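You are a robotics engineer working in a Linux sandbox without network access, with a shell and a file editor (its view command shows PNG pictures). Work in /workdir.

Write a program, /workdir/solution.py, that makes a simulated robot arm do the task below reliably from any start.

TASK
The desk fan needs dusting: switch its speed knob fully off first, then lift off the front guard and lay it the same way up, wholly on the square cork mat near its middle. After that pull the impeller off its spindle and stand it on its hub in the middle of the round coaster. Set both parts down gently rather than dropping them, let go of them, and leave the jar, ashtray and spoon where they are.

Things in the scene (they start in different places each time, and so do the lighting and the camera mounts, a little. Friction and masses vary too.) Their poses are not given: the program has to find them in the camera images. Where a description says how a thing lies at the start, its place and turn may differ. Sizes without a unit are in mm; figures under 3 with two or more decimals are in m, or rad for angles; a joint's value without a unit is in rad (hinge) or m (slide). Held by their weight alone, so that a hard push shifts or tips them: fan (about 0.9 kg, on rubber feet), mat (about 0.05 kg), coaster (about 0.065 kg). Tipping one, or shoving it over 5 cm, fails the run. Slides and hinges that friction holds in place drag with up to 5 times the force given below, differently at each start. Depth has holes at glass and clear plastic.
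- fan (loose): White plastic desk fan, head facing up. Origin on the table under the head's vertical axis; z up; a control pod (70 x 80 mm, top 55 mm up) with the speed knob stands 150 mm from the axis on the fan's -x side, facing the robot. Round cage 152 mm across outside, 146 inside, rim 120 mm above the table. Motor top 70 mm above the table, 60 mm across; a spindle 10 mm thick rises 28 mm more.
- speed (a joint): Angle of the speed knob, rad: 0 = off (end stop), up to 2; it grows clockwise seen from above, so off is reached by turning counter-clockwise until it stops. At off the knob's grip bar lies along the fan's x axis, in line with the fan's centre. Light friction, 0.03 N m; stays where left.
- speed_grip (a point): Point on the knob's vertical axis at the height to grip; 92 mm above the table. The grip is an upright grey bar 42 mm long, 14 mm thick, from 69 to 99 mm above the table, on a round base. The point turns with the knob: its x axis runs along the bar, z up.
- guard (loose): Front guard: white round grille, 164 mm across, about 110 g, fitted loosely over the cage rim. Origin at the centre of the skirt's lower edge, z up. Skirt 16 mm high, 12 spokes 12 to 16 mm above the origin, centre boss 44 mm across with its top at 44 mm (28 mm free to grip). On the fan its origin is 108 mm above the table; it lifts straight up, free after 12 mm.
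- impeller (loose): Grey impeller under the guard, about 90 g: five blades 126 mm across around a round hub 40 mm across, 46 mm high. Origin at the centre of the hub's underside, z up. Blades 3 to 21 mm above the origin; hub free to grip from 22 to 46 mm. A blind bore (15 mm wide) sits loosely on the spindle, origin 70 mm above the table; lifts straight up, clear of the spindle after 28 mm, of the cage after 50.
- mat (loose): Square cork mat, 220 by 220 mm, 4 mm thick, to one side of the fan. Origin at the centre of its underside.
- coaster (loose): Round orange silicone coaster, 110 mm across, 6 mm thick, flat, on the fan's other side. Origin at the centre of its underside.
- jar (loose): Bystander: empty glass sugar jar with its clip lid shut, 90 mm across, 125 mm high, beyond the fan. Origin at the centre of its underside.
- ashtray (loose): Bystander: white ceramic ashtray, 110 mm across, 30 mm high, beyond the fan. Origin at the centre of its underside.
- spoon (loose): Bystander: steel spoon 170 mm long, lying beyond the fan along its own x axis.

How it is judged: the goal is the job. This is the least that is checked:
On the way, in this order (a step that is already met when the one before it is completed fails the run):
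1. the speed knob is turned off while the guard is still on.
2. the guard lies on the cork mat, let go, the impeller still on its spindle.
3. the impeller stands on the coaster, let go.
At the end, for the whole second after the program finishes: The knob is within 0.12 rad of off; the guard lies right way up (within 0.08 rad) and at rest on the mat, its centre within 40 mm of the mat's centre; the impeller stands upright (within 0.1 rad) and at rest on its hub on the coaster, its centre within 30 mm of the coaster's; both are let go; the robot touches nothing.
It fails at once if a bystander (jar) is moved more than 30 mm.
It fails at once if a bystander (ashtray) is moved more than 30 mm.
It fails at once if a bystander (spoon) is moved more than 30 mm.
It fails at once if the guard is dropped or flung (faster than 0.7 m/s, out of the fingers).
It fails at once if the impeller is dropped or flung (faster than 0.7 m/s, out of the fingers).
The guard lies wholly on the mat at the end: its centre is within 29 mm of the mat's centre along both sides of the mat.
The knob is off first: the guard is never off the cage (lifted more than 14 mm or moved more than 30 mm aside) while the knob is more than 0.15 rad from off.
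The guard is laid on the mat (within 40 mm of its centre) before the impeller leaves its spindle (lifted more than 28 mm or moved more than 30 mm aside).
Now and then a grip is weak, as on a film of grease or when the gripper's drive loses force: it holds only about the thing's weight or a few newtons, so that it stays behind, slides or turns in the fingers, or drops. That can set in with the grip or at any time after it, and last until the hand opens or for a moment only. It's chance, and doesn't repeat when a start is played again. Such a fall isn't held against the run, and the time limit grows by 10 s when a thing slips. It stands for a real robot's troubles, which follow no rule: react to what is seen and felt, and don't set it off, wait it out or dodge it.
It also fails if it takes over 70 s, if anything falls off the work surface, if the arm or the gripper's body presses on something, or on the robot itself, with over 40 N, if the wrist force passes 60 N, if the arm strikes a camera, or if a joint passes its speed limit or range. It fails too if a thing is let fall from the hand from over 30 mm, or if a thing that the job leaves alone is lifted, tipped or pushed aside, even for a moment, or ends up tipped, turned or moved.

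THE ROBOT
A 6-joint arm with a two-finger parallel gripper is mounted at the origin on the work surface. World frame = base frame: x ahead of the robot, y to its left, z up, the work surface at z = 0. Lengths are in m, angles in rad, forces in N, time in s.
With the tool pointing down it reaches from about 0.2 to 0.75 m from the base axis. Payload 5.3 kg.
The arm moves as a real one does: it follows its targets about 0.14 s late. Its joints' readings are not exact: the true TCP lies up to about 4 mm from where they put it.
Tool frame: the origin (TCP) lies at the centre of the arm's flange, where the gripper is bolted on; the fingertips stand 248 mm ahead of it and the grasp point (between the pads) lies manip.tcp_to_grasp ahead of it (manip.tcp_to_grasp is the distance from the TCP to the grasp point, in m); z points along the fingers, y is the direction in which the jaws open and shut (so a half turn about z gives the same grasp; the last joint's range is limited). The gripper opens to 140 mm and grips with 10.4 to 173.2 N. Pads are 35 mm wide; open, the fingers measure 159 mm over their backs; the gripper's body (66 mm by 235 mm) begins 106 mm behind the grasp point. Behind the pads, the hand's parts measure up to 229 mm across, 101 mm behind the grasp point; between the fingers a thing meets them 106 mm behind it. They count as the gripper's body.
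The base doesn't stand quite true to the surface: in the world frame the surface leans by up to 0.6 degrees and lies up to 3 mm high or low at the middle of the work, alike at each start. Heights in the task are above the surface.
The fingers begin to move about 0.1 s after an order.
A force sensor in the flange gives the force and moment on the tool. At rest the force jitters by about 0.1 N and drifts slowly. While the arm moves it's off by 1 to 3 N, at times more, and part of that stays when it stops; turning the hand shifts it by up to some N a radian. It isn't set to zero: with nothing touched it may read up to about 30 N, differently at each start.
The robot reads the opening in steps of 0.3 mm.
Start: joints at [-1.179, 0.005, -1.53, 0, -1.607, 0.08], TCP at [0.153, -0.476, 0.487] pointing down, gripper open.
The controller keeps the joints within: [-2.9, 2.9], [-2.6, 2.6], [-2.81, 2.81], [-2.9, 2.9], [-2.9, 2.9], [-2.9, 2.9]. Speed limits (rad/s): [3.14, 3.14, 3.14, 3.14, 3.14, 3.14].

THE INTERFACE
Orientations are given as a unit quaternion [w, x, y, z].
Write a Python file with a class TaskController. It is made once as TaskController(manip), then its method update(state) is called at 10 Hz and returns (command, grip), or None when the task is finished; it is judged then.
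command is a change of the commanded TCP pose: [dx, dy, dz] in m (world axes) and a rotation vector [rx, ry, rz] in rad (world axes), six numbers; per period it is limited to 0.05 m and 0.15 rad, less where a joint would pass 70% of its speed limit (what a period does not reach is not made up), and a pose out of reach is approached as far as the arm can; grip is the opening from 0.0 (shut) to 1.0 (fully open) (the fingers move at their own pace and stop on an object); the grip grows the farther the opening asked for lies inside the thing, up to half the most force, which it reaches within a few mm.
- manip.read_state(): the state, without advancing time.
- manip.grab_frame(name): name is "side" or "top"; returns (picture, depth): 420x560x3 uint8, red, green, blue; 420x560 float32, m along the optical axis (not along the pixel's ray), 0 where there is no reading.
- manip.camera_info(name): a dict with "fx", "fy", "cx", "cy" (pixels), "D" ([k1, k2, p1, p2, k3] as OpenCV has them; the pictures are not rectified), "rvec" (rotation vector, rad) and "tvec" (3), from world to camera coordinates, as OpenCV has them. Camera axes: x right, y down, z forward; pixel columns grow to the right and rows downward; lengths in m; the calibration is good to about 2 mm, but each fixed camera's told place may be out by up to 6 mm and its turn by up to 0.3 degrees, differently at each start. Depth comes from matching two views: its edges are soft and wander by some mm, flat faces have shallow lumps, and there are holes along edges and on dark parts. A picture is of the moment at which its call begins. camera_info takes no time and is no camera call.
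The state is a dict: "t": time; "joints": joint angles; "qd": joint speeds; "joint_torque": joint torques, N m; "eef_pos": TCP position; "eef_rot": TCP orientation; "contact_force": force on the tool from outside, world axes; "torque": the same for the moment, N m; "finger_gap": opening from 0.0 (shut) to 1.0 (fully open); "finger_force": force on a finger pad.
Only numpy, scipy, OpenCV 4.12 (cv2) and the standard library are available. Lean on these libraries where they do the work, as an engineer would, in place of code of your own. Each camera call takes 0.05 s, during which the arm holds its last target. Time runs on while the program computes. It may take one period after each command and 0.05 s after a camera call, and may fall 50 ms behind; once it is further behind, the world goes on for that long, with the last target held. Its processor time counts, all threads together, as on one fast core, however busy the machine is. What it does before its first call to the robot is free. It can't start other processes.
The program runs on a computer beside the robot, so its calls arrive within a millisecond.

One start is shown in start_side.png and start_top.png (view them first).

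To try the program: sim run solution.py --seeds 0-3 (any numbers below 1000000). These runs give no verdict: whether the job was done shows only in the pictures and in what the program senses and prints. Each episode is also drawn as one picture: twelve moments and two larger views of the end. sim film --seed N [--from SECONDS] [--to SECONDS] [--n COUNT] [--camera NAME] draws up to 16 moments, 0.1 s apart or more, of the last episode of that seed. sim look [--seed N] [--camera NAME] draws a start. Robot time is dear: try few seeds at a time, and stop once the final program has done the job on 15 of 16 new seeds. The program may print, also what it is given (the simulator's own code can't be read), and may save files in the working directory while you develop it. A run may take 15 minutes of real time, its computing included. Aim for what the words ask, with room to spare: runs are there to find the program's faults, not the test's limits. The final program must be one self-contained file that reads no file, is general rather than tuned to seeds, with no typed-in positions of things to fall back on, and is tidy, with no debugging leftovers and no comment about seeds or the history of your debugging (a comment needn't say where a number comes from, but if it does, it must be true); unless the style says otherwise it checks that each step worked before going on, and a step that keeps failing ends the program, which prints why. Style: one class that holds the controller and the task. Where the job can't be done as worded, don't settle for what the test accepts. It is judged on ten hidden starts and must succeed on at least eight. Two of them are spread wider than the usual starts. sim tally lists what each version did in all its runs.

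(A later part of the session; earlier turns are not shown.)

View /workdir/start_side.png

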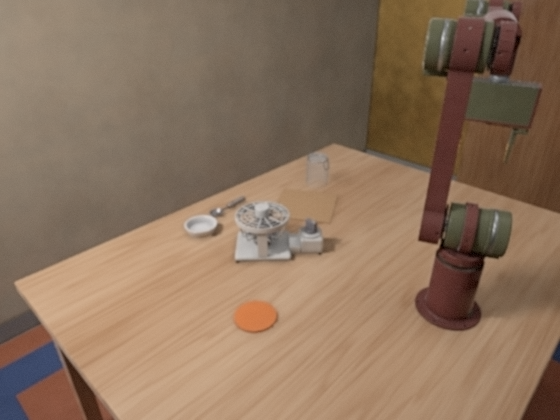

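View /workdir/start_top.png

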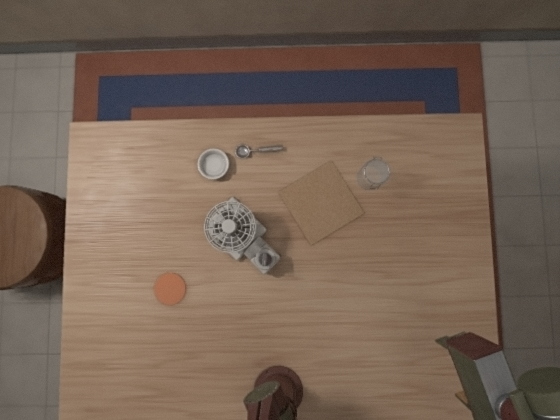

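```bash
cd /workdir; cat > solution.py <<'E'
"""Switch a desk fan off, then lay its guard on the mat and stand its impeller on the coaster."""
import cv2
import numpy as np
from scipy.spatial.transform import Rotation


class TaskController:
    """The task is a generator that yields one command per period; its steps are generators too.

    The top camera finds the things. Centring the fingers on the knob by touch gives the offset
    between the camera's frame and the arm's, which then corrects every later target.
    Positions are those of the point midway between the fingertips.
    """

    PERIOD = 0.1
    TIP = np.array([0.0, 0.0, 0.248])       # fingertips in the tool frame
    UP = np.array([0.0, 0.0, 1.0])
    FULL_GAP = 0.140
    TRAVEL_HEIGHT = 0.185                   # empty fingertips clear every thing
    LOOKOUT = np.array([0.28, 0.0, 0.20])   # the arm is out of the top camera's way
    TRIES = 4

    KNOB_DISTANCE, KNOB_RADIUS, KNOB_BASE = 0.150, 0.022, 0.069
    BAR_LENGTH, BAR_WIDTH, BAR_TOP = 0.042, 0.014, 0.099
    MAT_SIDE, MAT_TOP = 0.220, 0.004
    COASTER_RADIUS, COASTER_TOP = 0.055, 0.006
    # A part is held by its cap (boss or hub): the cap's width, its top above the part's
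    # underside, how far the fingertips reach down it, and the underside's height on the fan.
    GUARD = dict(name="guard", width=0.044, height=0.044, bite=0.019, seat=0.108, radius=0.082)
    IMPELLER = dict(name="impeller", width=0.040, height=0.046, bite=0.016, seat=0.070, radius=0.063)

    def __init__(self, manip):
        cv2.setNumThreads(1)
        self.manip = manip
        self.plane = None
        self.offset = np.zeros(2)
        self.opening = self.FULL_GAP
        self.script = self.task()

    def update(self, state):
        self.state = state
        self.rot = Rotation.from_quat(np.roll(state["eef_rot"], -1))
        self.tip = state["eef_pos"] + self.rot.apply(self.TIP)
        self.gap = state["finger_gap"] * self.FULL_GAP
        try:
            return next(self.script, None)
        except RuntimeError as reason:
            print(f"Stopped at {state['t']:.1f} s: {reason}")
            return None

    def report(self, text):
        print(f"{self.state['t']:5.1f} s  {text}")

    # ------------------------------------------------------------------ task

    def task(self):
        self.aim, self.aim_rot = self.tip, self.rot
        self.tare()
        self.set_up_camera()
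        self.look()
        self.fan = self.find_fan()
        mat, coaster = self.find_mat(), self.find_coaster()
        yield from self.switch_off()
        yield from self.transfer(self.GUARD, mat, self.MAT_TOP)
        yield from self.transfer(self.IMPELLER, coaster, self.COASTER_TOP)

    def switch_off(self):
        knob, off, bar = self.find_knob()
        self.report(f"knob {knob} off {off:.3f} bar {bar:.3f}")
        rot = self.pointing_down(bar + np.pi / 2)
        self.opening = self.BAR_LENGTH + 0.032
        xy = knob + self.offset
        yield from self.travel([*xy, self.TRAVEL_HEIGHT], rot)
        yield from self.travel([*xy, self.BAR_TOP + 0.008], rot, speed=0.15)
        ok = yield from self.creep([*xy, self.BAR_TOP - 0.017], 0.02, 4.0)
        yield from self.centre_fingers(self.BAR_LENGTH)
        self.opening = self.BAR_LENGTH + 0.032
        yield from self.move(self.aim, self.pointing_down(bar))
        self.opening = self.BAR_WIDTH + 0.032
        yield from self.settle()
        yield from self.centre_fingers(self.BAR_WIDTH)
        yield from self.squeeze(self.BAR_WIDTH)
        yield from self.move(self.aim, self.pointing_down(off - 0.12), turn_rate=0.8)
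        for yaw in np.arange(off - 0.12, off + 0.08, 0.012):
            yield self.command(self.aim, self.pointing_down(yaw))
        yield from self.hold(3)
        felt = self.tip[:2]
        yield from self.release(self.BAR_WIDTH)
        yield from self.step_back_and_look()
        self.fan = self.find_fan()
        knob, off, bar = self.find_knob()
        self.offset = felt - knob
        self.report(f"knob {knob} off {off:.3f} bar {bar:.3f} offset {self.offset}")

    def transfer(self, part, spot, level):
        grip = part["height"] - part["bite"]
        xy = self.fan + self.offset
        rot = self.pointing_down(np.arctan2(xy[1], xy[0]))
        self.opening = part["width"] + 0.028
        yield from self.travel([*xy, self.TRAVEL_HEIGHT], rot)
        yield from self.travel([*xy, part["seat"] + part["height"] + 0.008], rot, speed=0.15)
        ok = yield from self.creep([*xy, part["seat"] + grip], 0.02, 4.0)
        self.opening = part["width"] + 0.014
        yield from self.hold(2)
        yield from self.centre_fingers(part["width"])
        yield from self.squeeze(part["width"])
        yield from self.creep(self.aim + 0.004 * self.UP, 0.01, 10.0)
        yield from self.move([*self.aim[:2], 0.15 + grip], rot, speed=0.06)
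        xy = spot + self.offset
        yield from self.move([*xy, 0.15 + grip], rot, speed=0.3)
        yield from self.move([*xy, level + grip + 0.015], rot, speed=0.2)
        yield from self.settle()
        yield from self.creep([*xy, level + grip - 0.012], 0.01, 2.0)
        yield from self.hold(3)
        yield from self.release(part["width"])
        yield from self.step_back_and_look()

    def step_back_and_look(self):
        yield from self.move([*self.aim[:2], self.TRAVEL_HEIGHT], self.aim_rot, speed=0.25)
        yield from self.move(self.LOOKOUT, self.pointing_down(0.0))
        yield from self.hold(1)
        self.look()

    # ------------------------------------------------------------------ motion and touch

    @staticmethod
    def pointing_down(yaw):
        return Rotation.from_euler("xz", [np.pi, yaw])

    def command(self, tip, rot):
        tip = np.array(tip, float)
        shift = (tip - rot.apply(self.TIP)) - (self.aim - self.aim_rot.apply(self.TIP))
        turn = (rot * self.aim_rot.inv()).as_rotvec()
        self.aim, self.aim_rot = tip, rot
        return np.r_[shift, turn], self.opening / self.FULL_GAP

    def hold(self, periods):
        for _ in range(periods):
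            yield self.command(self.aim, self.aim_rot)

    def settle(self):
        yield from self.hold(2)
        for _ in range(6):
            if np.abs(self.state["qd"]).max() < 0.012:
                break
            yield from self.hold(1)

    def move(self, tip, rot, speed=0.42, turn_rate=1.4):
        start, start_rot = self.aim, self.aim_rot
        shift, turn = np.asarray(tip) - start, (rot * start_rot.inv()).as_rotvec()
        length = np.linalg.norm(shift)
        duration = max(np.pi / 2 * max(length / speed, np.linalg.norm(turn) / turn_rate), 2.2 * np.sqrt(length))
        for phase in np.linspace(0, np.pi, int(duration / self.PERIOD) + 2)[1:]:
            share = (1 - np.cos(phase)) / 2
            yield self.command(start + share * shift, Rotation.from_rotvec(share * turn) * start_rot)

    def travel(self, tip, rot, **pace):
        yield from self.move(tip, rot, **pace)
        yield from self.settle()

    def tare(self):
        self.zero = np.r_[self.state["contact_force"], self.state["torque"]]

    def wrench(self):
        return np.r_[self.state["contact_force"], self.state["torque"]] - self.zero

    def creep(self, tip, speed, limit):
        self.tare()
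        steps = int(np.linalg.norm(tip - self.aim) / (speed * self.PERIOD)) + 1
        for point in np.linspace(self.aim, tip, steps + 1)[1:]:
            yield self.command(point, self.aim_rot)
            if np.linalg.norm(self.wrench()[:3]) > limit:
                yield self.command(self.tip, self.aim_rot)
                return False
        return True

    def centre_fingers(self, width):
        yield from self.settle()
        self.tare()
        jaw = self.aim_rot.apply([0, 1, 0])
        push = 0
        while self.opening > width - 0.001:
            self.opening -= 0.0015
            yield from self.hold(1)
            push = self.wrench()[:3] @ jaw
            if abs(push) > 1.2 or self.state["finger_force"] > 3:
                break
        yield from self.hold(1)
        if abs(push) > 1.2:
            yield from self.move(self.aim + jaw * np.sign(push) * max(self.gap - width, 0) / 2, self.aim_rot)
            yield from self.settle()

    def squeeze(self, width):
        for depth in (0, 0.0005, 0.001, 0.002, 0.003, 0.002):
            self.opening = width - depth
            yield from self.hold(3)

    def release(self, width):
        self.opening = width + 0.024
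        yield from self.hold(4)

    # ------------------------------------------------------------------ vision

    def set_up_camera(self):
        info = self.manip.camera_info("top")
        self.matrix = np.array([[info["fx"], 0, info["cx"]], [0, info["fy"], info["cy"]], [0, 0, 1]])
        self.distortion, self.rvec, self.tvec = (np.asarray(info[k], float) for k in ("D", "rvec", "tvec"))
        to_camera = cv2.Rodrigues(self.rvec)[0]
        self.eye = -to_camera.T @ self.tvec
        pixels = np.dstack(np.meshgrid(np.arange(560.0), np.arange(420.0)))
        flat = cv2.undistortPoints(pixels.reshape(-1, 1, 2), self.matrix, self.distortion)
        self.rays = np.dstack([flat.reshape(pixels.shape), np.ones(pixels.shape[:2])]) @ to_camera

    def look(self):
        """Average a few frames into log colours and each pixel's place and height above the table."""
        pictures, depths = zip(*(self.manip.grab_frame("top") for _ in range(4)))
        readings = np.count_nonzero(depths, axis=0)
        depth = np.where(readings > 0, np.sum(depths, axis=0) / np.maximum(readings, 1), np.nan)
        cloud = self.eye + self.rays * depth[..., None]
        if self.plane is None:
            self.plane = self.fit_table(cloud[::3, ::3].reshape(-1, 3))
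        self.places = cloud[..., :2]
        self.heights = cloud[..., 2] - self.places @ self.plane[:2] - self.plane[2]
        self.colours = np.log(np.mean(pictures, axis=0, dtype=np.float32) + 5)
        self.grey = self.colours.mean(axis=-1)

    @staticmethod
    def fit_table(points):
        points = points[(np.abs(points[:, 2]) < 0.03) & (np.hypot(*points[:, :2].T) < 0.85)]
        terms = np.c_[points[:, :2], np.ones(len(points))]
        keep = np.ones(len(points), bool)
        for tolerance in (0.010, 0.005, 0.004, 0.004):
            plane = np.linalg.lstsq(terms[keep], points[keep, 2], rcond=None)[0]
            keep = np.abs(terms @ plane - points[:, 2]) < tolerance
        return plane

    def project(self, points):
        """Pixels of points given as x, y and height above the table."""
        world = points.reshape(-1, 3).copy()
        world[:, 2] += world[:, :2] @ self.plane[:2] + self.plane[2]
        pixels = cv2.projectPoints(world, self.rvec, self.tvec, self.matrix, self.distortion)[0]
        return pixels.reshape(*points.shape[:-1], 2).astype(np.float32)

    def plan_view(self, image, centre, height, half, cell):
        """Resample an image on a level grid; returns it and the grid's x, y."""
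        ticks = np.arange(-round(half / cell), round(half / cell) + 1) * cell
        grid = np.dstack(np.meshgrid(centre[0] + ticks, centre[1] + ticks, indexing="ij"))
        pixels = self.project(np.dstack([grid, np.full(grid.shape[:2], height)]))
        return cv2.remap(image.astype(np.float32), pixels, None, cv2.INTER_LINEAR,
                         borderMode=cv2.BORDER_REPLICATE), grid

    @staticmethod
    def edges(image, faint):
        """Gradient, saturating at length 1 where it is well above `faint` per cell."""
        image = cv2.GaussianBlur(image, (0, 0), 0.8)
        slope = np.dstack([cv2.Sobel(image, -1, 0, 1), cv2.Sobel(image, -1, 1, 0)]) / 8
        return slope / np.sqrt(np.sum(slope ** 2, axis=-1, keepdims=True) + faint ** 2)

    @staticmethod
    def match_outline(edges, points, normals):
        """How well, up to 1, an outline that is brighter inside fits at each cell."""
        half = int(np.abs(points).max()) + 2
        kernel = np.zeros((2 * half + 1, 2 * half + 1, 2), np.float32)
        low = np.floor(points).astype(int)
        for corner in np.ndindex(2, 2):
            weight = np.prod(np.where(corner, points - low, 1 - points + low), axis=1) / len(points)
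            np.add.at(kernel, tuple((low + corner + half).T), -normals * weight[:, None])
        return sum(cv2.filter2D(edges[..., i], -1, kernel[..., i], borderType=cv2.BORDER_CONSTANT)
                   for i in range(2))

    @staticmethod
    def directions(angles):
        return np.stack([np.cos(angles), np.sin(angles)], axis=-1)

    def find_disc(self, image, near, height, radius, reach, cell=0.001):
        """Centre and score of the best bright disc within `reach` of `near`."""
        view, grid = self.plan_view(image, near, height, radius + reach + 4 * cell, cell)
        normals = self.directions(np.linspace(0, 2 * np.pi, 120, endpoint=False))
        score = self.match_outline(self.edges(view, 8 * cell), normals * radius / cell, normals)
        score[np.linalg.norm(grid - near, axis=-1) > reach] = -1
        return grid.reshape(-1, 2)[score.argmax()], score.max()

    def find_fan(self):
        """The fan's axis, from the guard's boss: the highest thing on the table."""
        top = self.GUARD["seat"] + self.GUARD["height"]
        arm = cv2.dilate((self.heights > top + 0.04).astype(np.uint8), np.ones((25, 25))) > 0
        level = cv2.GaussianBlur(((np.abs(self.heights - top) < 0.016) & ~arm).astype(np.float32), (0, 0), 4)
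        if level.max() > 0.3:
            near = np.nanmedian(self.places[level > 0.9 * level.max()], axis=0)
            centre, score = self.find_disc(self.grey, near, top, self.GUARD["width"] / 2, 0.012)
            if score > 0.5:
                return centre
        raise RuntimeError("the fan with its guard on is not in sight")

    def find_knob(self):
        """The knob's centre, and the direction of its bar at off and now."""
        away = self.places - self.fan
        high = (self.heights > self.KNOB_BASE + 0.01) & (self.heights < self.BAR_TOP + 0.012)
        seen = high & (np.abs(np.linalg.norm(away, axis=-1) - self.KNOB_DISTANCE) < 0.03) & (away @ self.fan < 0)
        if seen.sum() < 20:
            raise RuntimeError("the speed knob is not in sight")
        near = np.median(self.places[seen], axis=0)
        centre, _ = self.find_disc(-self.grey, near, self.KNOB_BASE, self.KNOB_RADIUS, 0.010)
        seen = high & (np.linalg.norm(self.places - centre, axis=-1) < 0.03)
        spread = np.cov(self.places[seen].T, aweights=self.heights[seen] - self.KNOB_BASE - 0.01)
        bar = np.arctan2(*np.linalg.eigh(spread)[1][::-1, 1])
        off = np.arctan2(*(self.fan - centre)[::-1])
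        speed = (off - bar - 1 + np.pi / 2) % np.pi + 1 - np.pi / 2     # the half turn about its 0..2 range
        return centre, off, off - speed

    def find_mat(self):
        """The mat's centre: a flat square with more red to its blue than the wood around it."""
        cell = 0.004
        layers = np.dstack([self.colours[..., 0] - self.colours[..., 2], np.abs(self.heights) < 0.015])
        view, grid = self.plan_view(layers, self.fan, self.MAT_TOP, 0.66, cell)
        edges = self.edges(view[..., 0], 3 * cell)
        flat = cv2.blur(view[..., 1], (35, 35)) > 0.8
        along = np.tile(np.linspace(-0.1, 0.1, 50), 4)[:, None]
        score = np.zeros(flat.shape)
        for turn in np.radians(np.arange(0, 90, 2)):
            sides = np.repeat(turn + np.arange(4) * np.pi / 2, 50)
            normals = self.directions(sides)
            points = normals * self.MAT_SIDE / 2 + self.directions(sides + np.pi / 2) * along
            score = np.maximum(score, self.match_outline(edges, points / cell, normals) * flat)
        if score.max() < 0.3:
            raise RuntimeError("the mat is not in sight")
        return grid.reshape(-1, 2)[score.argmax()]

    def find_coaster(self):
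        orange = np.where(np.abs(self.heights) < 0.02, self.colours[..., 0] - self.colours[..., 1], 0)
        near, _ = self.find_disc(orange, self.fan, self.COASTER_TOP, self.COASTER_RADIUS, 0.6, 0.004)
        centre, score = self.find_disc(orange, near, self.COASTER_TOP, self.COASTER_RADIUS, 0.008)
        if score < 0.4:
            raise RuntimeError("the coaster is not in sight")
        return centre
E
cat > dev.py <<'E'
import pickle, time, os
exec(open('/workdir/solution.py').read())
Base=TaskController
np.set_printoptions(precision=4,suppress=True,linewidth=200)
class Spy:
    def __init__(s,m): s.m=m; s.frames=[]
    def __getattr__(s,k): return getattr(s.m,k)
    def grab_frame(s,n):
        f=s.m.grab_frame(n); s.frames.append(f); return f
class TaskController(Base):
    def __init__(s,m):
        super().__init__(Spy(m)); s.tag=None; s.nl=0
    def look(s):
        super().look()
        pickle.dump({'top':s.manip.frames,'top_info':s.manip.camera_info('top'),'t':s.state['t']},open(f'/workdir/data/r_{s.tag}_{s.nl}.pkl','wb')); s.nl+=1; s.manip.frames=[]
    def update(s,st):
        if s.tag is None:
            s.tag='%06d'%(abs(s.manip.camera_info('top')['tvec'][0])*1e7%1e6); print('tag',s.tag); s.f=open(f'/workdir/data/log_{s.tag}.txt','w')
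        r=super().update(st)
        g=s.script; names=[]
        while g is not None and g.gi_frame is not None: names.append(g.gi_code.co_name); g=g.gi_yieldfrom
        w=s.wrench(); F=s.rot.inv().apply(w[:3]); T=s.rot.inv().apply(w[3:])
        s.f.write('%.1f tip %.1f %.1f %.1f err %.1f %.1f %.1f yaw %.3f F %.1f %.1f %.1f Tz %.2f gap %.1f/%.1f ff %.1f %s\n'%(st['t'],*(s.tip*1e3),*((s.aim-s.tip)*1e3),s.rot.as_euler('xyz')[2],*F,T[2],s.gap*1e3,s.opening*1e3,st['finger_force'],'>'.join(names[1:]))); s.f.flush()
        return r
E
sim run dev.py --seeds 1; grep -v -e step_back -e 'travel>move' data/log_*.txt | sed 's/switch_off>//;s/transfer>//' | head -190
```

```text
seed 1: ran (57.38 s, 0.68 s of it while the program computed)
  peaks (forces smoothed over 0.04 s; joint_speed as a share of its limit): {'wrist_N': 9.71, 'joint_speed': 0.43}
  printed:
    tag 005311
      0.0 s  knob [ 0.4921 -0.0623] off 0.473 bar -0.543
     20.6 s  knob [ 0.4915 -0.0631] off 0.522 bar 0.346 offset [ 0.0042 -0.0082]
seed 1 drawn, picture: /workdir/pics/film_18_1.png
1 run
3.5 tip 487.0 -65.9 186.9 err 5.2 3.6 -1.9 yaw 1.007 F 5.2 -3.5 0.0 Tz 0.11 gap 74.1/74.0 ff 0.0 travel>settle>hold
3.6 tip 490.0 -63.4 186.2 err 2.1 1.1 -1.2 yaw 1.021 F 4.8 -3.6 0.4 Tz 0.12 gap 74.1/74.0 ff 0.0 travel>settle>hold
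3.7 tip 491.2 -62.7 185.8 err 0.9 0.3 -0.8 yaw 1.026 F 4.2 -3.9 0.2 Tz 0.11 gap 74.1/74.0 ff 0.0 travel>settle>hold
4.7 tip 492.2 -62.4 112.6 err -0.0 0.1 -5.6 yaw 1.027 F 3.9 -3.7 1.0 Tz 0.11 gap 74.1/74.0 ff 0.0 travel>settle>hold
4.8 tip 492.2 -62.4 108.8 err -0.0 0.1 -1.8 yaw 1.027 F 4.4 -4.0 0.1 Tz 0.11 gap 74.1/74.0 ff 0.0 travel>settle>hold
4.9 tip 492.3 -62.5 107.9 err -0.2 0.1 -2.8 yaw 1.027 F 0.0 0.0 0.0 Tz 0.00 gap 74.1/74.0 ff 0.0 creep
5.0 tip 492.5 -62.5 107.6 err -0.3 0.1 -4.4 yaw 1.027 F -0.4 0.1 -0.2 Tz -0.01 gap 74.1/74.0 ff 0.0 creep
5.1 tip 492.5 -62.5 106.4 err -0.4 0.1 -5.1 yaw 1.027 F -0.2 -0.2 -0.0 Tz -0.01 gap 74.1/74.0 ff 0.0 creep
5.2 tip 492.4 -62.5 104.3 err -0.2 0.1 -5.0 yaw 1.027 F -0.3 -0.2 -0.1 Tz -0.00 gap 74.1/74.0 ff 0.0 creep
5.3 tip 492.3 -62.5 102.3 err -0.1 0.1 -4.9 yaw 1.027 F 0.1 0.1 -0.1 Tz -0.01 gap 74.1/74.0 ff 0.0 creep
5.4 tip 492.3 -62.2 100.3 err -0.1 -0.1 -4.9 yaw 1.027 F -0.3 -0.2 0.5 Tz -0.01 gap 74.1/74.0 ff 0.0 creep
5.5 tip 492.3 -61.9 98.4 err -0.1 -0.4 -4.8 yaw 1.027 F -0.5 -0.2 0.2 Tz -0.00 gap 74.1/74.0 ff 0.0 creep
5.6 tip 492.3 -61.9 96.4 err -0.1 -0.4 -4.8 yaw 1.027 F -0.3 0.1 0.1 Tz -0.00 gap 74.1/74.0 ff 0.0 creep
5.7 tip 492.3 -61.9 94.5 err -0.1 -0.4 -4.8 yaw 1.027 F -0.0 -0.2 0.2 Tz -0.00 gap 74.1/74.0 ff 0.0 creep
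5.8 tip 492.3 -61.9 92.6 err -0.1 -0.4 -4.8 yaw 1.027 F -0.2 -0.5 0.0 Tz -0.01 gap 74.1/74.0 ff 0.0 creep
5.9 tip 492.3 -61.9 90.7 err -0.1 -0.4 -4.9 yaw 1.027 F -0.6 -0.2 0.2 Tz -0.01 gap 74.1/74.0 ff 0.0 creep
6.0 tip 492.3 -61.9 88.8 err -0.1 -0.4 -4.9 yaw 1.027 F -0.6 -0.7 0.2 Tz -0.01 gap 74.1/74.0 ff 0.0 creep
6.1 tip 492.3 -61.9 86.9 err -0.1 -0.4 -4.9 yaw 1.027 F -0.4 0.0 -0.2 Tz -0.01 gap 74.1/74.0 ff 0.0 creep
6.2 tip 492.3 -61.9 84.9 err -0.1 -0.4 -2.9 yaw 1.027 F -0.5 -0.4 0.2 Tz -0.00 gap 74.1/74.0 ff 0.0 centre_fingers>settle>hold
6.3 tip 492.2 -61.9 83.2 err -0.1 -0.4 -1.2 yaw 1.027 F -0.4 -0.4 0.3 Tz -0.01 gap 74.1/74.0 ff 0.0 centre_fingers>settle>hold
6.4 tip 492.2 -61.9 82.6 err -0.1 -0.4 -0.6 yaw 1.027 F 0.0 0.0 0.0 Tz 0.00 gap 74.1/72.5 ff 0.0 centre_fingers>hold
6.5 tip 492.3 -61.9 82.5 err -0.1 -0.4 -0.5 yaw 1.027 F 0.2 0.4 -0.2 Tz 0.00 gap 74.1/71.0 ff 0.0 centre_fingers>hold
6.6 tip 492.3 -61.9 82.5 err -0.2 -0.4 -0.5 yaw 1.027 F -0.1 0.0 -0.3 Tz -0.00 gap 72.8/69.5 ff 0.0 centre_fingers>hold
6.7 tip 492.3 -61.9 82.5 err -0.2 -0.4 -0.5 yaw 1.027 F -0.1 0.4 0.1 Tz -0.00 gap 71.1/68.0 ff 0.0 centre_fingers>hold
6.8 tip 492.3 -61.9 82.5 err -0.2 -0.4 -0.5 yaw 1.027 F 0.0 0.4 -0.2 Tz -0.00 gap 69.8/66.5 ff 0.0 centre_fingers>hold
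6.9 tip 492.3 -61.9 82.5 err -0.2 -0.4 -0.5 yaw 1.027 F 0.1 0.1 -0.1 Tz 0.00 gap 68.1/65.0 ff 0.0 centre_fingers>hold
7.0 tip 492.3 -61.9 82.5 err -0.2 -0.4 -0.5 yaw 1.027 F -0.3 0.1 -0.1 Tz -0.00 gap 66.8/63.5 ff 0.0 centre_fingers>hold
7.1 tip 492.3 -61.9 82.5 err -0.2 -0.4 -0.5 yaw 1.027 F -0.0 0.2 -0.2 Tz 0.00 gap 65.1/62.0 ff 0.0 centre_fingers>hold
7.2 tip 492.3 -61.9 82.5 err -0.2 -0.4 -0.5 yaw 1.027 F 0.1 0.4 -0.1 Tz -0.00 gap 63.8/60.5 ff 0.0 centre_fingers>hold
7.3 tip 492.3 -61.9 82.5 err -0.2 -0.4 -0.5 yaw 1.027 F -0.1 0.5 0.0 Tz -0.01 gap 62.1/59.0 ff 0.0 centre_fingers>hold
7.4 tip 492.3 -61.9 82.5 err -0.2 -0.4 -0.5 yaw 1.027 F 0.1 0.2 0.0 Tz -0.00 gap 60.8/57.5 ff 0.0 centre_fingers>hold
7.5 tip 492.3 -61.9 82.5 err -0.2 -0.4 -0.5 yaw 1.027 F 0.0 0.3 -0.2 Tz -0.01 gap 59.1/56.0 ff 0.0 centre_fingers>hold
7.6 tip 492.6 -62.0 82.5 err -0.4 -0.4 -0.5 yaw 1.027 F -1.2 2.7 0.0 Tz 0.03 gap 57.8/56.0 ff 1.0 centre_fingers>hold
7.7 tip 492.8 -62.0 82.5 err 2.4 -2.2 -0.5 yaw 1.027 F -0.3 3.6 0.3 Tz 0.01 gap 56.2/56.0 ff 1.6 centre_fingers>move
7.8 tip 492.7 -62.0 82.2 err 5.5 -4.0 -0.2 yaw 1.028 F 0.1 5.1 -5.1 Tz -0.01 gap 56.2/56.0 ff 2.2 centre_fingers>move
7.9 tip 492.5 -61.9 80.3 err 5.7 -4.0 1.7 yaw 1.030 F -0.4 2.5 -1.9 Tz 0.02 gap 56.2/56.0 ff 1.1 centre_fingers>settle>hold
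8.0 tip 494.3 -62.4 79.3 err 3.9 -3.6 2.7 yaw 1.032 F 0.2 1.1 0.2 Tz 0.01 gap 56.2/56.0 ff 0.0 centre_fingers>settle>hold
8.1 tip 496.3 -63.3 80.1 err 1.9 -2.7 1.9 yaw 1.031 F 0.2 0.3 -0.3 Tz 0.00 gap 56.2/56.0 ff 0.0 centre_fingers>settle>hold
8.2 tip 497.6 -64.0 81.0 err 0.6 -2.0 1.0 yaw 1.030 F 0.3 0.5 -0.3 Tz 0.00 gap 56.2/56.0 ff 0.0 centre_fingers>settle>hold
8.3 tip 498.2 -64.7 81.6 err -0.1 -1.3 0.4 yaw 1.029 F -0.1 0.2 0.1 Tz 0.00 gap 56.2/74.0 ff 0.0 move
8.4 tip 498.6 -65.1 82.0 err -0.4 -0.9 0.0 yaw 1.028 F -0.2 0.3 -0.2 Tz 0.00 gap 56.2/74.0 ff 0.0 move
8.5 tip 498.8 -65.4 82.1 err -0.6 -0.6 -0.1 yaw 1.017 F 0.1 0.6 0.4 Tz -0.00 gap 70.1/74.0 ff 0.0 move
8.6 tip 498.9 -65.6 82.2 err -0.7 -0.4 -0.2 yaw 0.986 F 0.0 0.7 0.4 Tz -0.01 gap 73.4/74.0 ff 0.0 move
8.7 tip 498.9 -65.6 82.2 err -0.7 -0.4 -0.2 yaw 0.936 F -0.1 0.7 0.5 Tz 0.00 gap 74.1/74.0 ff 0.0 move
8.8 tip 498.9 -65.6 82.3 err -0.7 -0.3 -0.3 yaw 0.864 F 0.4 1.0 0.4 Tz 0.01 gap 74.1/74.0 ff 0.0 move
8.9 tip 498.9 -65.6 82.3 err -0.7 -0.3 -0.3 yaw 0.774 F 0.2 1.2 -0.0 Tz 0.01 gap 74.1/74.0 ff 0.0 move
9.0 tip 498.9 -65.6 82.3 err -0.7 -0.4 -0.3 yaw 0.668 F 0.3 1.2 0.5 Tz 0.02 gap 74.1/74.0 ff 0.0 move
9.1 tip 498.9 -65.6 82.3 err -0.7 -0.3 -0.3 yaw 0.549 F 0.7 1.9 0.3 Tz 0.04 gap 74.1/74.0 ff 0.0 move
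9.2 tip 498.9 -65.6 82.3 err -0.7 -0.4 -0.3 yaw 0.420 F 1.8 1.9 0.1 Tz 0.04 gap 74.1/74.0 ff 0.0 move
9.3 tip 498.9 -65.6 82.3 err -0.7 -0.3 -0.3 yaw 0.286 F 1.8 1.6 0.2 Tz 0.04 gap 74.1/74.0 ff 0.0 move
9.4 tip 498.9 -65.6 82.3 err -0.7 -0.3 -0.3 yaw 0.151 F 1.6 3.0 0.2 Tz 0.05 gap 74.1/74.0 ff 0.0 move
9.5 tip 498.9 -65.6 82.3 err -0.7 -0.3 -0.3 yaw 0.019 F 2.5 2.3 0.2 Tz 0.04 gap 74.1/74.0 ff 0.0 move
9.6 tip 498.9 -65.6 82.3 err -0.7 -0.3 -0.3 yaw -0.107 F 3.2 1.5 -0.6 Tz 0.03 gap 74.1/74.0 ff 0.0 move
9.7 tip 498.9 -65.6 82.2 err -0.7 -0.4 -0.2 yaw -0.222 F 3.9 2.0 0.4 Tz 0.03 gap 74.1/74.0 ff 0.0 move
9.8 tip 498.9 -65.6 82.3 err -0.7 -0.3 -0.3 yaw -0.323 F 3.3 2.5 -0.4 Tz 0.03 gap 74.1/74.0 ff 0.0 move
9.9 tip 498.9 -65.6 82.2 err -0.7 -0.4 -0.2 yaw -0.407 F 4.0 2.0 -0.1 Tz 0.02 gap 74.1/74.0 ff 0.0 move
10.0 tip 498.9 -65.6 82.3 err -0.7 -0.3 -0.3 yaw -0.471 F 4.0 2.0 0.5 Tz 0.01 gap 74.1/74.0 ff 0.0 move
10.1 tip 498.9 -65.6 82.3 err -0.7 -0.3 -0.3 yaw -0.513 F 4.8 1.8 -0.0 Tz 0.00 gap 74.1/46.0 ff 0.0 settle>hold
10.2 tip 498.9 -65.6 82.3 err -0.7 -0.3 -0.3 yaw -0.534 F 4.6 1.7 -0.3 Tz -0.01 gap 74.1/46.0 ff 0.0 settle>hold
10.3 tip 498.9 -66.1 82.3 err -0.7 0.2 -0.3 yaw -0.541 F 4.8 2.2 0.4 Tz -0.01 gap 55.8/46.0 ff 0.0 settle>hold
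10.4 tip 498.8 -66.4 82.3 err -0.7 0.4 -0.3 yaw -0.543 F 4.6 1.7 0.1 Tz -0.02 gap 47.2/46.0 ff 0.0 centre_fingers>settle>hold
10.5 tip 498.8 -66.4 82.3 err -0.7 0.4 -0.3 yaw -0.544 F 4.6 1.8 0.1 Tz -0.01 gap 46.2/46.0 ff 0.0 centre_fingers>settle>hold
10.6 tip 498.9 -66.4 82.3 err -0.7 0.4 -0.3 yaw -0.544 F 0.0 0.0 0.0 Tz 0.00 gap 45.9/44.5 ff 0.0 centre_fingers>hold
10.7 tip 498.9 -66.4 82.4 err -0.7 0.4 -0.4 yaw -0.544 F 0.0 -0.1 0.1 Tz 0.01 gap 45.9/43.0 ff 0.0 centre_fingers>hold
10.8 tip 498.9 -66.4 82.3 err -0.7 0.4 -0.3 yaw -0.544 F 0.2 -0.1 0.3 Tz 0.00 gap 44.5/41.5 ff 0.0 centre_fingers>hold
10.9 tip 498.9 -66.4 82.3 err -0.7 0.4 -0.3 yaw -0.544 F 0.0 -0.2 0.2 Tz 0.00 gap 43.2/40.0 ff 0.0 centre_fingers>hold
11.0 tip 498.9 -66.4 82.4 err -0.7 0.4 -0.4 yaw -0.544 F 0.2 -0.2 -0.2 Tz 0.00 gap 41.9/38.5 ff 0.0 centre_fingers>hold
11.1 tip 498.9 -66.4 82.3 err -0.7 0.4 -0.3 yaw -0.544 F 0.2 -0.1 0.1 Tz 0.01 gap 40.2/37.0 ff 0.0 centre_fingers>hold
11.2 tip 498.2 -66.3 82.4 err -0.0 0.4 -0.4 yaw -0.544 F 0.2 0.0 0.1 Tz 0.01 gap 38.5/35.5 ff 0.0 centre_fingers>hold
11.3 tip 498.2 -66.3 82.3 err -0.0 0.4 -0.3 yaw -0.544 F 0.1 -0.1 0.1 Tz 0.01 gap 37.2/34.0 ff 0.0 centre_fingers>hold
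11.4 tip 498.2 -66.3 82.3 err -0.0 0.4 -0.3 yaw -0.544 F 0.5 -0.3 0.0 Tz -0.00 gap 35.6/32.5 ff 0.0 centre_fingers>hold
11.5 tip 498.2 -66.3 82.3 err -0.0 0.4 -0.3 yaw -0.544 F 0.2 0.2 0.2 Tz 0.00 gap 34.2/31.0 ff 0.0 centre_fingers>hold
11.6 tip 498.2 -66.3 82.3 err -0.0 0.4 -0.3 yaw -0.544 F 0.4 -0.0 0.2 Tz 0.01 gap 32.6/29.5 ff 0.0 centre_fingers>hold
11.7 tip 498.2 -66.3 82.3 err -0.0 0.4 -0.3 yaw -0.544 F 0.5 -0.0 0.1 Tz 0.01 gap 31.2/28.0 ff 0.0 centre_fingers>hold
11.8 tip 498.2 -66.8 82.4 err -0.0 0.8 -0.4 yaw -0.544 F 0.3 0.0 0.1 Tz 0.01 gap 29.6/26.5 ff 0.1 centre_fingers>hold
11.9 tip 497.9 -67.2 82.4 err 0.3 1.3 -0.4 yaw -0.543 F 0.0 2.5 1.0 Tz 0.05 gap 28.2/26.5 ff 1.2 centre_fingers>hold
12.0 tip 497.7 -67.4 82.5 err -1.2 -1.2 -0.5 yaw -0.543 F -0.2 3.5 1.7 Tz 0.06 gap 26.6/26.5 ff 1.7 centre_fingers>move
12.1 tip 497.7 -67.4 82.5 err -2.8 -3.9 -0.5 yaw -0.543 F -0.2 3.6 1.7 Tz 0.06 gap 26.6/26.5 ff 1.8 centre_fingers>move
12.2 tip 497.7 -68.1 82.5 err -2.8 -3.3 -0.5 yaw -0.544 F 0.1 -0.4 -0.4 Tz 0.01 gap 26.6/26.5 ff 0.0 centre_fingers>settle>hold
12.3 tip 497.4 -70.1 82.5 err -2.5 -1.3 -0.5 yaw -0.542 F 0.5 -0.1 0.9 Tz 0.01 gap 26.6/26.5 ff 0.0 centre_fingers>settle>hold
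12.4 tip 496.8 -71.2 82.7 err -1.9 -0.1 -0.7 yaw -0.542 F 0.1 0.2 0.0 Tz 0.00 gap 26.6/26.5 ff 0.0 centre_fingers>settle>hold
12.5 tip 495.9 -71.8 82.6 err -1.0 0.4 -0.6 yaw -0.542 F -0.1 -0.0 -0.3 Tz 0.01 gap 26.6/26.5 ff 0.0 centre_fingers>settle>hold
12.6 tip 495.3 -72.1 82.6 err -0.3 0.7 -0.6 yaw -0.543 F -0.1 -0.2 -0.4 Tz 0.00 gap 26.6/14.0 ff 0.0 squeeze>hold
12.7 tip 494.9 -72.3 82.7 err 0.0 0.9 -0.7 yaw -0.543 F 0.0 -0.5 -0.5 Tz 0.00 gap 26.6/14.0 ff 0.0 squeeze>hold
12.8 tip 494.8 -72.3 82.7 err 0.1 0.9 -0.7 yaw -0.543 F 1.3 -6.1 0.8 Tz 0.12 gap 16.3/14.0 ff 4.0 squeeze>hold
12.9 tip 494.7 -72.3 82.8 err 0.2 1.0 -0.8 yaw -0.543 F -1.1 -2.2 1.2 Tz 0.11 gap 14.3/13.5 ff 6.1 squeeze>hold
13.0 tip 494.7 -72.2 82.8 err 0.3 0.8 -0.8 yaw -0.543 F 1.7 -0.1 -0.1 Tz 0.10 gap 14.3/13.5 ff 6.2 squeeze>hold
13.1 tip 494.6 -72.2 82.8 err 0.3 0.8 -0.8 yaw -0.543 F 1.6 -0.2 -0.3 Tz 0.10 gap 14.0/13.5 ff 17.9 squeeze>hold
13.2 tip 494.6 -72.2 82.8 err 0.3 0.8 -0.8 yaw -0.543 F 2.2 -0.1 0.1 Tz 0.10 gap 14.0/13.0 ff 17.9 squeeze>hold
13.3 tip 494.6 -72.2 82.8 err 0.3 0.8 -0.8 yaw -0.544 F 3.2 1.2 -0.2 Tz 0.06 gap 14.0/13.0 ff 17.9 squeeze>hold
13.4 tip 494.6 -72.2 82.8 err 0.3 0.8 -0.8 yaw -0.544 F 3.4 1.1 -0.5 Tz 0.06 gap 14.0/13.0 ff 35.8 squeeze>hold
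13.5 tip 494.6 -72.2 82.7 err 0.4 0.8 -0.7 yaw -0.544 F 3.0 1.4 -0.7 Tz 0.05 gap 14.0/12.0 ff 35.8 squeeze>hold
13.6 tip 494.6 -72.1 82.7 err 0.4 0.8 -0.7 yaw -0.544 F 2.9 1.8 -0.8 Tz 0.04 gap 14.0/12.0 ff 35.8 squeeze>hold
13.7 tip 494.6 -72.2 82.7 err 0.3 0.8 -0.7 yaw -0.544 F 0.3 3.1 -2.3 Tz 0.03 gap 13.6/12.0 ff 72.6 squeeze>hold
13.8 tip 494.6 -72.2 82.7 err 0.3 0.8 -0.7 yaw -0.544 F 0.3 2.7 -2.1 Tz 0.03 gap 13.6/11.0 ff 72.6 squeeze>hold
13.9 tip 494.6 -72.2 82.7 err 0.3 0.8 -0.7 yaw -0.544 F 0.5 3.0 -2.4 Tz 0.03 gap 13.6/11.0 ff 72.6 squeeze>hold
14.0 tip 494.6 -72.2 82.7 err 0.3 0.8 -0.7 yaw -0.544 F -0.6 3.7 -3.5 Tz 0.03 gap 13.6/11.0 ff 86.6 squeeze>hold
14.1 tip 494.6 -72.2 82.7 err 0.3 0.8 -0.7 yaw -0.544 F -1.7 3.7 -8.1 Tz 0.03 gap 13.6/12.0 ff 86.6 squeeze>hold
14.2 tip 494.6 -72.2 82.7 err 0.3 0.8 -0.7 yaw -0.544 F -1.6 3.9 -8.0 Tz 0.02 gap 13.6/12.0 ff 86.6 squeeze>hold
14.3 tip 494.6 -72.2 82.7 err 0.3 0.8 -0.7 yaw -0.544 F -1.7 3.6 -7.8 Tz 0.03 gap 13.6/12.0 ff 72.6 squeeze>hold
14.4 tip 494.6 -72.2 82.7 err 0.3 0.8 -0.7 yaw -0.544 F -1.7 3.7 -8.1 Tz 0.02 gap 13.6/12.0 ff 72.6 move
14.5 tip 494.6 -72.2 82.7 err 0.3 0.8 -0.7 yaw -0.543 F -1.7 3.7 -7.8 Tz 0.10 gap 13.6/12.0 ff 72.6 move
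14.6 tip 494.6 -72.2 82.7 err 0.3 0.8 -0.7 yaw -0.537 F -1.8 3.5 -7.9 Tz 0.10 gap 13.6/12.0 ff 72.6 move
14.7 tip 494.6 -72.2 82.7 err 0.3 0.8 -0.7 yaw -0.520 F -1.5 3.3 -7.6 Tz 0.11 gap 13.6/12.0 ff 72.6 move
14.8 tip 494.6 -72.2 82.7 err 0.3 0.8 -0.7 yaw -0.491 F -1.6 3.1 -7.4 Tz 0.11 gap 13.6/12.0 ff 72.6 move
14.9 tip 494.6 -72.2 82.7 err 0.3 0.8 -0.7 yaw -0.450 F -1.9 2.8 -7.9 Tz 0.12 gap 13.6/12.0 ff 72.6 move
15.0 tip 494.6 -72.1 82.7 err 0.3 0.7 -0.7 yaw -0.399 F -1.3 4.9 -8.4 Tz 0.12 gap 13.6/12.0 ff 72.6 move
15.1 tip 494.7 -72.1 82.7 err 0.3 0.7 -0.7 yaw -0.338 F -1.5 4.0 -8.3 Tz 0.13 gap 13.6/12.0 ff 72.6 move
15.2 tip 494.7 -72.1 82.7 err 0.3 0.7 -0.7 yaw -0.270 F -2.2 3.4 -7.9 Tz 0.14 gap 13.6/12.0 ff 72.6 move
15.3 tip 494.7 -72.1 82.7 err 0.3 0.7 -0.7 yaw -0.197 F -3.1 2.0 -7.8 Tz 0.14 gap 13.6/12.0 ff 72.6 move
15.4 tip 494.7 -72.0 82.7 err 0.3 0.7 -0.7 yaw -0.121 F -2.2 2.2 -8.1 Tz 0.15 gap 13.6/12.0 ff 72.5 move
15.5 tip 494.7 -72.0 82.7 err 0.3 0.7 -0.7 yaw -0.044 F -3.0 1.2 -8.5 Tz 0.15 gap 13.6/12.0 ff 72.5 move
15.6 tip 494.7 -72.0 82.7 err 0.3 0.6 -0.7 yaw 0.032 F -3.6 2.9 -3.1 Tz 0.15 gap 13.6/12.0 ff 72.6 move
15.7 tip 494.7 -71.9 82.7 err 0.3 0.6 -0.7 yaw 0.103 F -3.8 1.7 -3.4 Tz 0.16 gap 13.6/12.0 ff 72.5 move
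15.8 tip 494.7 -71.9 82.7 err 0.3 0.6 -0.7 yaw 0.169 F -3.5 1.0 -2.6 Tz 0.16 gap 13.6/12.0 ff 72.5 move
15.9 tip 494.7 -71.9 82.7 err 0.3 0.6 -0.7 yaw 0.227 F -4.1 0.7 -3.5 Tz 0.16 gap 13.6/12.0 ff 72.5 move
16.0 tip 494.6 -71.9 82.7 err 0.3 0.6 -0.7 yaw 0.274 F -4.0 0.1 -3.7 Tz 0.16 gap 13.6/12.0 ff 72.5 move
16.1 tip 494.6 -71.9 82.7 err 0.3 0.5 -0.7 yaw 0.311 F -4.3 -0.3 -3.5 Tz 0.17 gap 13.6/12.0 ff 72.5 move
16.2 tip 494.6 -71.9 82.7 err 0.3 0.5 -0.7 yaw 0.335 F -4.7 0.1 -4.1 Tz 0.16 gap 13.6/12.0 ff 72.7 switch_off
16.3 tip 494.7 -71.8 82.7 err 0.3 0.4 -0.7 yaw 0.347 F -3.9 0.8 -4.2 Tz 0.15 gap 13.6/12.0 ff 72.6 switch_off
16.4 tip 494.7 -71.8 82.7 err 0.3 0.4 -0.7 yaw 0.352 F -4.1 1.0 -4.6 Tz 0.16 gap 13.6/12.0 ff 72.6 switch_off
16.5 tip 494.7 -71.8 82.7 err 0.3 0.4 -0.7 yaw 0.362 F -4.2 0.7 -4.1 Tz 0.16 gap 13.6/12.0 ff 72.6 switch_off
16.6 tip 494.7 -71.8 82.7 err 0.3 0.4 -0.7 yaw 0.373 F -3.9 0.6 -4.2 Tz 0.16 gap 13.6/12.0 ff 72.6 switch_off
16.7 tip 494.7 -71.8 82.7 err 0.3 0.4 -0.7 yaw 0.384 F -4.4 0.4 -4.2 Tz 0.16 gap 13.6/12.0 ff 72.6 switch_off
16.8 tip 494.7 -71.8 82.7 err 0.3 0.4 -0.7 yaw 0.396 F -4.1 0.5 -4.3 Tz 0.16 gap 13.6/12.0 ff 72.6 switch_off
16.9 tip 494.7 -71.8 82.7 err 0.3 0.4 -0.7 yaw 0.408 F -4.3 0.1 -4.3 Tz 0.16 gap 13.6/12.0 ff 72.6 switch_off
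17.0 tip 494.7 -71.8 82.7 err 0.3 0.4 -0.7 yaw 0.420 F -4.3 0.1 -4.3 Tz 0.17 gap 13.6/12.0 ff 72.6 switch_off
17.1 tip 494.7 -71.8 82.7 err 0.3 0.4 -0.7 yaw 0.432 F -4.3 0.1 -4.1 Tz 0.15 gap 13.6/12.0 ff 72.6 switch_off
17.2 tip 494.7 -71.8 82.7 err 0.3 0.4 -0.7 yaw 0.444 F -4.0 -0.5 -4.3 Tz 0.14 gap 13.6/12.0 ff 72.5 switch_off
17.3 tip 494.7 -71.8 82.7 err 0.3 0.4 -0.7 yaw 0.456 F -4.4 -0.6 -4.7 Tz 0.16 gap 13.6/12.0 ff 72.5 switch_off
17.4 tip 494.7 -71.8 82.7 err 0.3 0.4 -0.7 yaw 0.468 F -4.3 -0.5 -4.0 Tz 0.16 gap 13.6/12.0 ff 72.5 switch_off
17.5 tip 494.7 -71.8 82.7 err 0.3 0.4 -0.7 yaw 0.480 F -4.0 -0.8 -4.5 Tz 0.16 gap 13.6/12.0 ff 72.5 switch_off
17.6 tip 494.7 -71.8 82.7 err 0.3 0.4 -0.7 yaw 0.491 F -4.3 -0.9 -4.3 Tz 0.55 gap 13.6/12.0 ff 72.6 switch_off
17.7 tip 495.2 -71.6 82.7 err -0.2 0.2 -0.7 yaw 0.503 F -2.1 -0.5 -4.0 Tz 0.77 gap 13.6/12.0 ff 72.6 switch_off
17.8 tip 495.7 -71.3 82.7 err -0.7 -0.1 -0.7 yaw 0.515 F 0.0 -0.5 -5.0 Tz 0.85 gap 13.6/12.0 ff 72.7 switch_off
17.9 tip 495.8 -71.3 82.7 err -0.8 -0.1 -0.7 yaw 0.527 F 0.7 -0.2 -4.8 Tz 0.82 gap 13.6/12.0 ff 72.7 hold
18.0 tip 495.8 -71.3 82.7 err -0.8 -0.1 -0.7 yaw 0.538 F 0.6 -0.6 -4.9 Tz 0.79 gap 13.6/12.0 ff 72.6 hold
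18.1 tip 495.8 -71.3 82.7 err -0.8 -0.1 -0.7 yaw 0.542 F 0.9 -0.6 -5.0 Tz 0.82 gap 13.6/12.0 ff 72.6 hold
18.2 tip 495.8 -71.3 82.7 err -0.8 -0.1 -0.7 yaw 0.543 F 0.6 -0.3 -4.7 Tz 0.82 gap 13.6/38.0 ff 72.6 release>hold
18.3 tip 495.8 -71.3 82.7 err -0.8 -0.1 -0.7 yaw 0.544 F 0.7 -0.2 -4.6 Tz 0.82 gap 13.6/38.0 ff 72.6 release>hold
18.4 tip 495.6 -71.2 82.6 err -0.7 -0.1 -0.6 yaw 0.546 F 0.3 -3.0 -0.1 Tz 0.06 gap 30.9/38.0 ff 0.0 release>hold
18.5 tip 495.6 -71.2 82.6 err -0.7 -0.1 -0.6 yaw 0.546 F 0.4 -3.2 -0.0 Tz 0.05 gap 37.2/38.0 ff 0.0 release>hold
22.1 tip 613.4 8.0 185.7 err 13.2 -4.0 -0.7 yaw 0.009 F 2.5 -1.7 0.0 Tz 0.05 gap 72.1/72.0 ff 0.0 travel>settle>hold
22.2 tip 622.0 7.9 185.1 err 4.7 -3.9 -0.1 yaw 0.009 F 1.1 -2.2 0.6 Tz 0.05 gap 72.1/72.0 ff 0.0 travel>settle>hold
22.3 tip 624.8 7.1 185.4 err 1.8 -3.2 -0.4 yaw 0.009 F 0.7 -1.4 -0.3 Tz 0.05 gap 72.1/72.0 ff 0.0 travel>settle>hold
22.4 tip 625.9 6.2 185.7 err 0.8 -2.2 -0.7 yaw 0.008 F -0.2 -1.4 -0.3 Tz 0.05 gap 72.1/72.0 ff 0.0 travel>settle>hold
22.9 tip 627.2 3.7 169.5 err -0.5 0.2 -9.5 yaw 0.006 F 0.2 -2.0 0.2 Tz 0.05 gap 72.1/72.0 ff 0.0 travel>settle>hold
23.0 tip 626.7 3.7 163.3 err -0.1 0.3 -3.3 yaw 0.006 F 0.0 -1.6 0.8 Tz 0.04 gap 72.1/72.0 ff 0.0 travel>settle>hold
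23.1 tip 626.7 3.7 161.3 err -0.1 0.3 -1.3 yaw 0.006 F -0.3 -2.4 -0.3 Tz 0.04 gap 72.1/72.0 ff 0.0 travel>settle>hold
23.2 tip 626.8 3.7 160.8 err -0.2 0.3 -2.7 yaw 0.006 F 0.0 0.0 0.0 Tz 0.00 gap 72.1/72.0 ff 0.0 creep
23.3 tip 626.9 3.7 160.4 err -0.2 0.3 -4.2 yaw 0.006 F -0.2 0.1 -0.4 Tz 0.00 gap 72.1/72.0 ff 0.0 creep
23.4 tip 626.9 3.7 159.1 err -0.3 0.3 -4.9 yaw 0.006 F -0.1 0.4 -0.3 Tz 0.01 gap 72.1/72.0 ff 0.0 creep
23.5 tip 626.9 3.7 157.5 err -0.3 0.3 -5.2 yaw 0.006 F 0.1 0.2 0.1 Tz 0.00 gap 72.1/72.0 ff 0.0 creep
23.6 tip 627.0 3.7 155.8 err -0.3 0.3 -5.4 yaw 0.006 F -0.4 0.1 -0.7 Tz 0.00 gap 72.1/72.0 ff 0.0 creep
23.7 tip 626.9 3.7 153.5 err -0.2 0.3 -5.1 yaw 0.006 F -0.1 0.4 -0.0 Tz 0.00 gap 72.1/72.0 ff 0.0 creep
23.8 tip 626.9 3.7 151.4 err -0.2 0.3 -4.9 yaw 0.006 F 0.1 0.3 -0.1 Tz 0.01 gap 72.1/72.0 ff 0.0 creep
23.9 tip 626.9 3.7 149.4 err -0.2 0.3 -4.8 yaw 0.006 F 0.2 0.1 -0.1 Tz 0.01 gap 72.1/72.0 ff 0.0 creep
24.0 tip 626.9 3.7 147.5 err -0.2 0.3 -4.8 yaw 0.006 F 0.4 0.0 0.1 Tz 0.00 gap 72.1/72.0 ff 0.0 creep
24.1 tip 626.9 3.7 145.6 err -0.2 0.3 -4.9 yaw 0.006 F -0.2 0.3 0.2 Tz 0.01 gap 72.1/72.0 ff 0.0 creep
24.2 tip 626.9 3.7 143.7 err -0.2 0.3 -4.9 yaw 0.006 F -0.1 0.2 -0.7 Tz 0.01 gap 72.1/72.0 ff 0.0 creep
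24.3 tip 626.9 3.7 141.8 err -0.2 0.3 -4.9 yaw 0.006 F 0.1 0.3 -0.5 Tz 0.00 gap 72.1/72.0 ff 0.0 creep
24.4 tip 626.9 3.7 139.8 err -0.2 0.3 -4.9 yaw 0.006 F 0.1 0.1 -0.0 Tz 0.01 gap 72.1/72.0 ff 0.0 creep
24.5 tip 626.9 3.7 137.9 err -0.2 0.3 -4.9 yaw 0.006 F 0.1 0.4 0.3 Tz 0.01 gap 72.1/72.0 ff 0.0 creep
24.6 tip 626.9 3.7 136.0 err -0.2 0.3 -3.0 yaw 0.006 F -0.0 0.4 0.2 Tz 0.00 gap 72.1/58.0 ff 0.0 hold
24.7 tip 626.9 3.7 134.2 err -0.2 0.3 -1.2 yaw 0.006 F 0.2 0.0 0.6 Tz 0.01 gap 72.1/58.0 ff 0.0 hold
24.8 tip 626.8 3.7 133.6 err -0.2 0.3 -0.6 yaw 0.006 F 0.4 0.2 0.0 Tz -0.00 gap 60.8/58.0 ff 0.0 centre_fingers>settle>hold
24.9 tip 626.9 3.7 133.5 err -0.2 0.3 -0.5 yaw 0.006 F -0.0 0.1 0.0 Tz 0.00 gap 58.5/58.0 ff 0.0 centre_fingers>settle>hold
25.0 tip 626.9 3.7 133.5 err -0.3 0.3 -0.5 yaw 0.006 F 0.0 0.0 0.0 Tz 0.00 gap 58.2/56.5 ff 0.0 centre_fingers>hold
25.1 tip 626.9 3.7 133.5 err -0.3 0.3 -0.5 yaw 0.006 F 0.3 0.1 -0.3 Tz -0.00 gap 58.2/55.0 ff 0.0 centre_fingers>hold
25.2 tip 626.9 3.7 133.5 err -0.2 0.3 -0.5 yaw 0.006 F 0.3 -0.0 -0.3 Tz -0.01 gap 56.8/53.5 ff 0.0 centre_fingers>hold
25.3 tip 626.9 3.7 133.5 err -0.2 0.3 -0.5 yaw 0.006 F 0.1 0.2 -0.5 Tz 0.01 gap 55.2/52.0 ff 0.0 centre_fingers>hold
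25.4 tip 626.9 3.7 133.5 err -0.2 0.3 -0.5 yaw 0.006 F -0.1 0.1 -0.0 Tz -0.00 gap 53.8/50.5 ff 0.0 centre_fingers>hold
25.5 tip 626.9 3.7 133.5 err -0.2 0.3 -0.5 yaw 0.006 F 0.2 -0.2 -0.2 Tz -0.00 gap 52.2/49.0 ff 0.0 centre_fingers>hold
25.6 tip 626.9 3.7 133.5 err -0.2 0.3 -0.5 yaw 0.006 F 0.1 0.1 -0.2 Tz 0.00 gap 50.8/47.5 ff 0.0 centre_fingers>hold
25.7 tip 626.9 3.7 133.5 err -0.2 0.3 -0.5 yaw 0.006 F 0.1 0.1 -0.1 Tz -0.00 gap 49.2/46.0 ff 0.0 centre_fingers>hold
25.8 tip 626.9 3.7 133.5 err -0.2 0.3 -0.5 yaw 0.006 F 0.2 0.1 -0.4 Tz -0.00 gap 47.8/44.5 ff 0.0 centre_fingers>hold
25.9 tip 626.9 3.7 133.5 err -0.2 0.3 -0.5 yaw 0.006 F 0.2 -0.2 -0.3 Tz 0.01 gap 46.2/43.0 ff 0.0 centre_fingers>hold
26.0 tip 626.9 3.7 133.5 err -0.2 0.3 -0.5 yaw 0.006 F 0.2 -0.4 0.1 Tz -0.00 gap 44.9/43.0 ff 0.1 centre_fingers>hold
26.1 tip 626.9 3.7 133.5 err -0.2 0.3 -0.5 yaw 0.006 F 0.2 0.2 -0.4 Tz 0.00 gap 43.5/44.0 ff 19.0 squeeze>hold
26.2 tip 626.9 3.7 133.5 err -0.2 0.3 -0.5 yaw 0.006 F 0.2 0.2 -0.3 Tz -0.00 gap 43.5/44.0 ff 20.3 squeeze>hold
26.3 tip 626.9 3.7 133.5 err -0.2 0.3 -0.5 yaw 0.006 F 0.3 -0.0 -0.4 Tz 0.00 gap 43.9/44.0 ff 0.1 squeeze>hold
26.4 tip 626.9 3.7 133.5 err -0.2 0.3 -0.5 yaw 0.006 F 0.3 0.1 -0.1 Tz -0.01 gap 43.9/43.5 ff 0.0 squeeze>hold
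26.5 tip 626.9 3.7 133.5 err -0.2 0.3 -0.5 yaw 0.006 F 0.2 -0.2 -0.3 Tz -0.01 gap 43.9/43.5 ff 0.0 squeeze>hold
26.6 tip 626.9 3.7 133.5 err -0.2 0.3 -0.5 yaw 0.006 F 0.2 0.2 -0.3 Tz -0.00 gap 43.5/43.5 ff 7.5 squeeze>hold
26.7 tip 626.9 3.7 133.5 err -0.2 0.3 -0.5 yaw 0.006 F 0.2 0.1 -0.4 Tz -0.00 gap 43.5/43.0 ff 7.8 squeeze>hold
26.8 tip 626.9 3.7 133.5 err -0.2 0.3 -0.5 yaw 0.006 F 0.0 0.1 -0.2 Tz -0.00 gap 43.5/43.0 ff 7.8 squeeze>hold
26.9 tip 626.9 3.7 133.5 err -0.2 0.3 -0.5 yaw 0.006 F -0.0 0.2 -0.5 Tz -0.01 gap 43.5/43.0 ff 20.1 squeeze>hold
27.0 tip 626.9 3.7 133.5 err -0.2 0.3 -0.5 yaw 0.006 F 0.1 0.2 -0.2 Tz -0.01 gap 43.5/42.0 ff 20.3 squeeze>hold
27.1 tip 626.9 3.7 133.5 err -0.2 0.3 -0.5 yaw 0.006 F 0.2 -0.0 -0.1 Tz -0.00 gap 43.5/42.0 ff 20.3 squeeze>hold
27.2 tip 626.9 3.7 133.5 err -0.2 0.3 -0.5 yaw 0.006 F 0.2 0.4 -0.3 Tz -0.00 gap 43.2/42.0 ff 47.8 squeeze>hold
```

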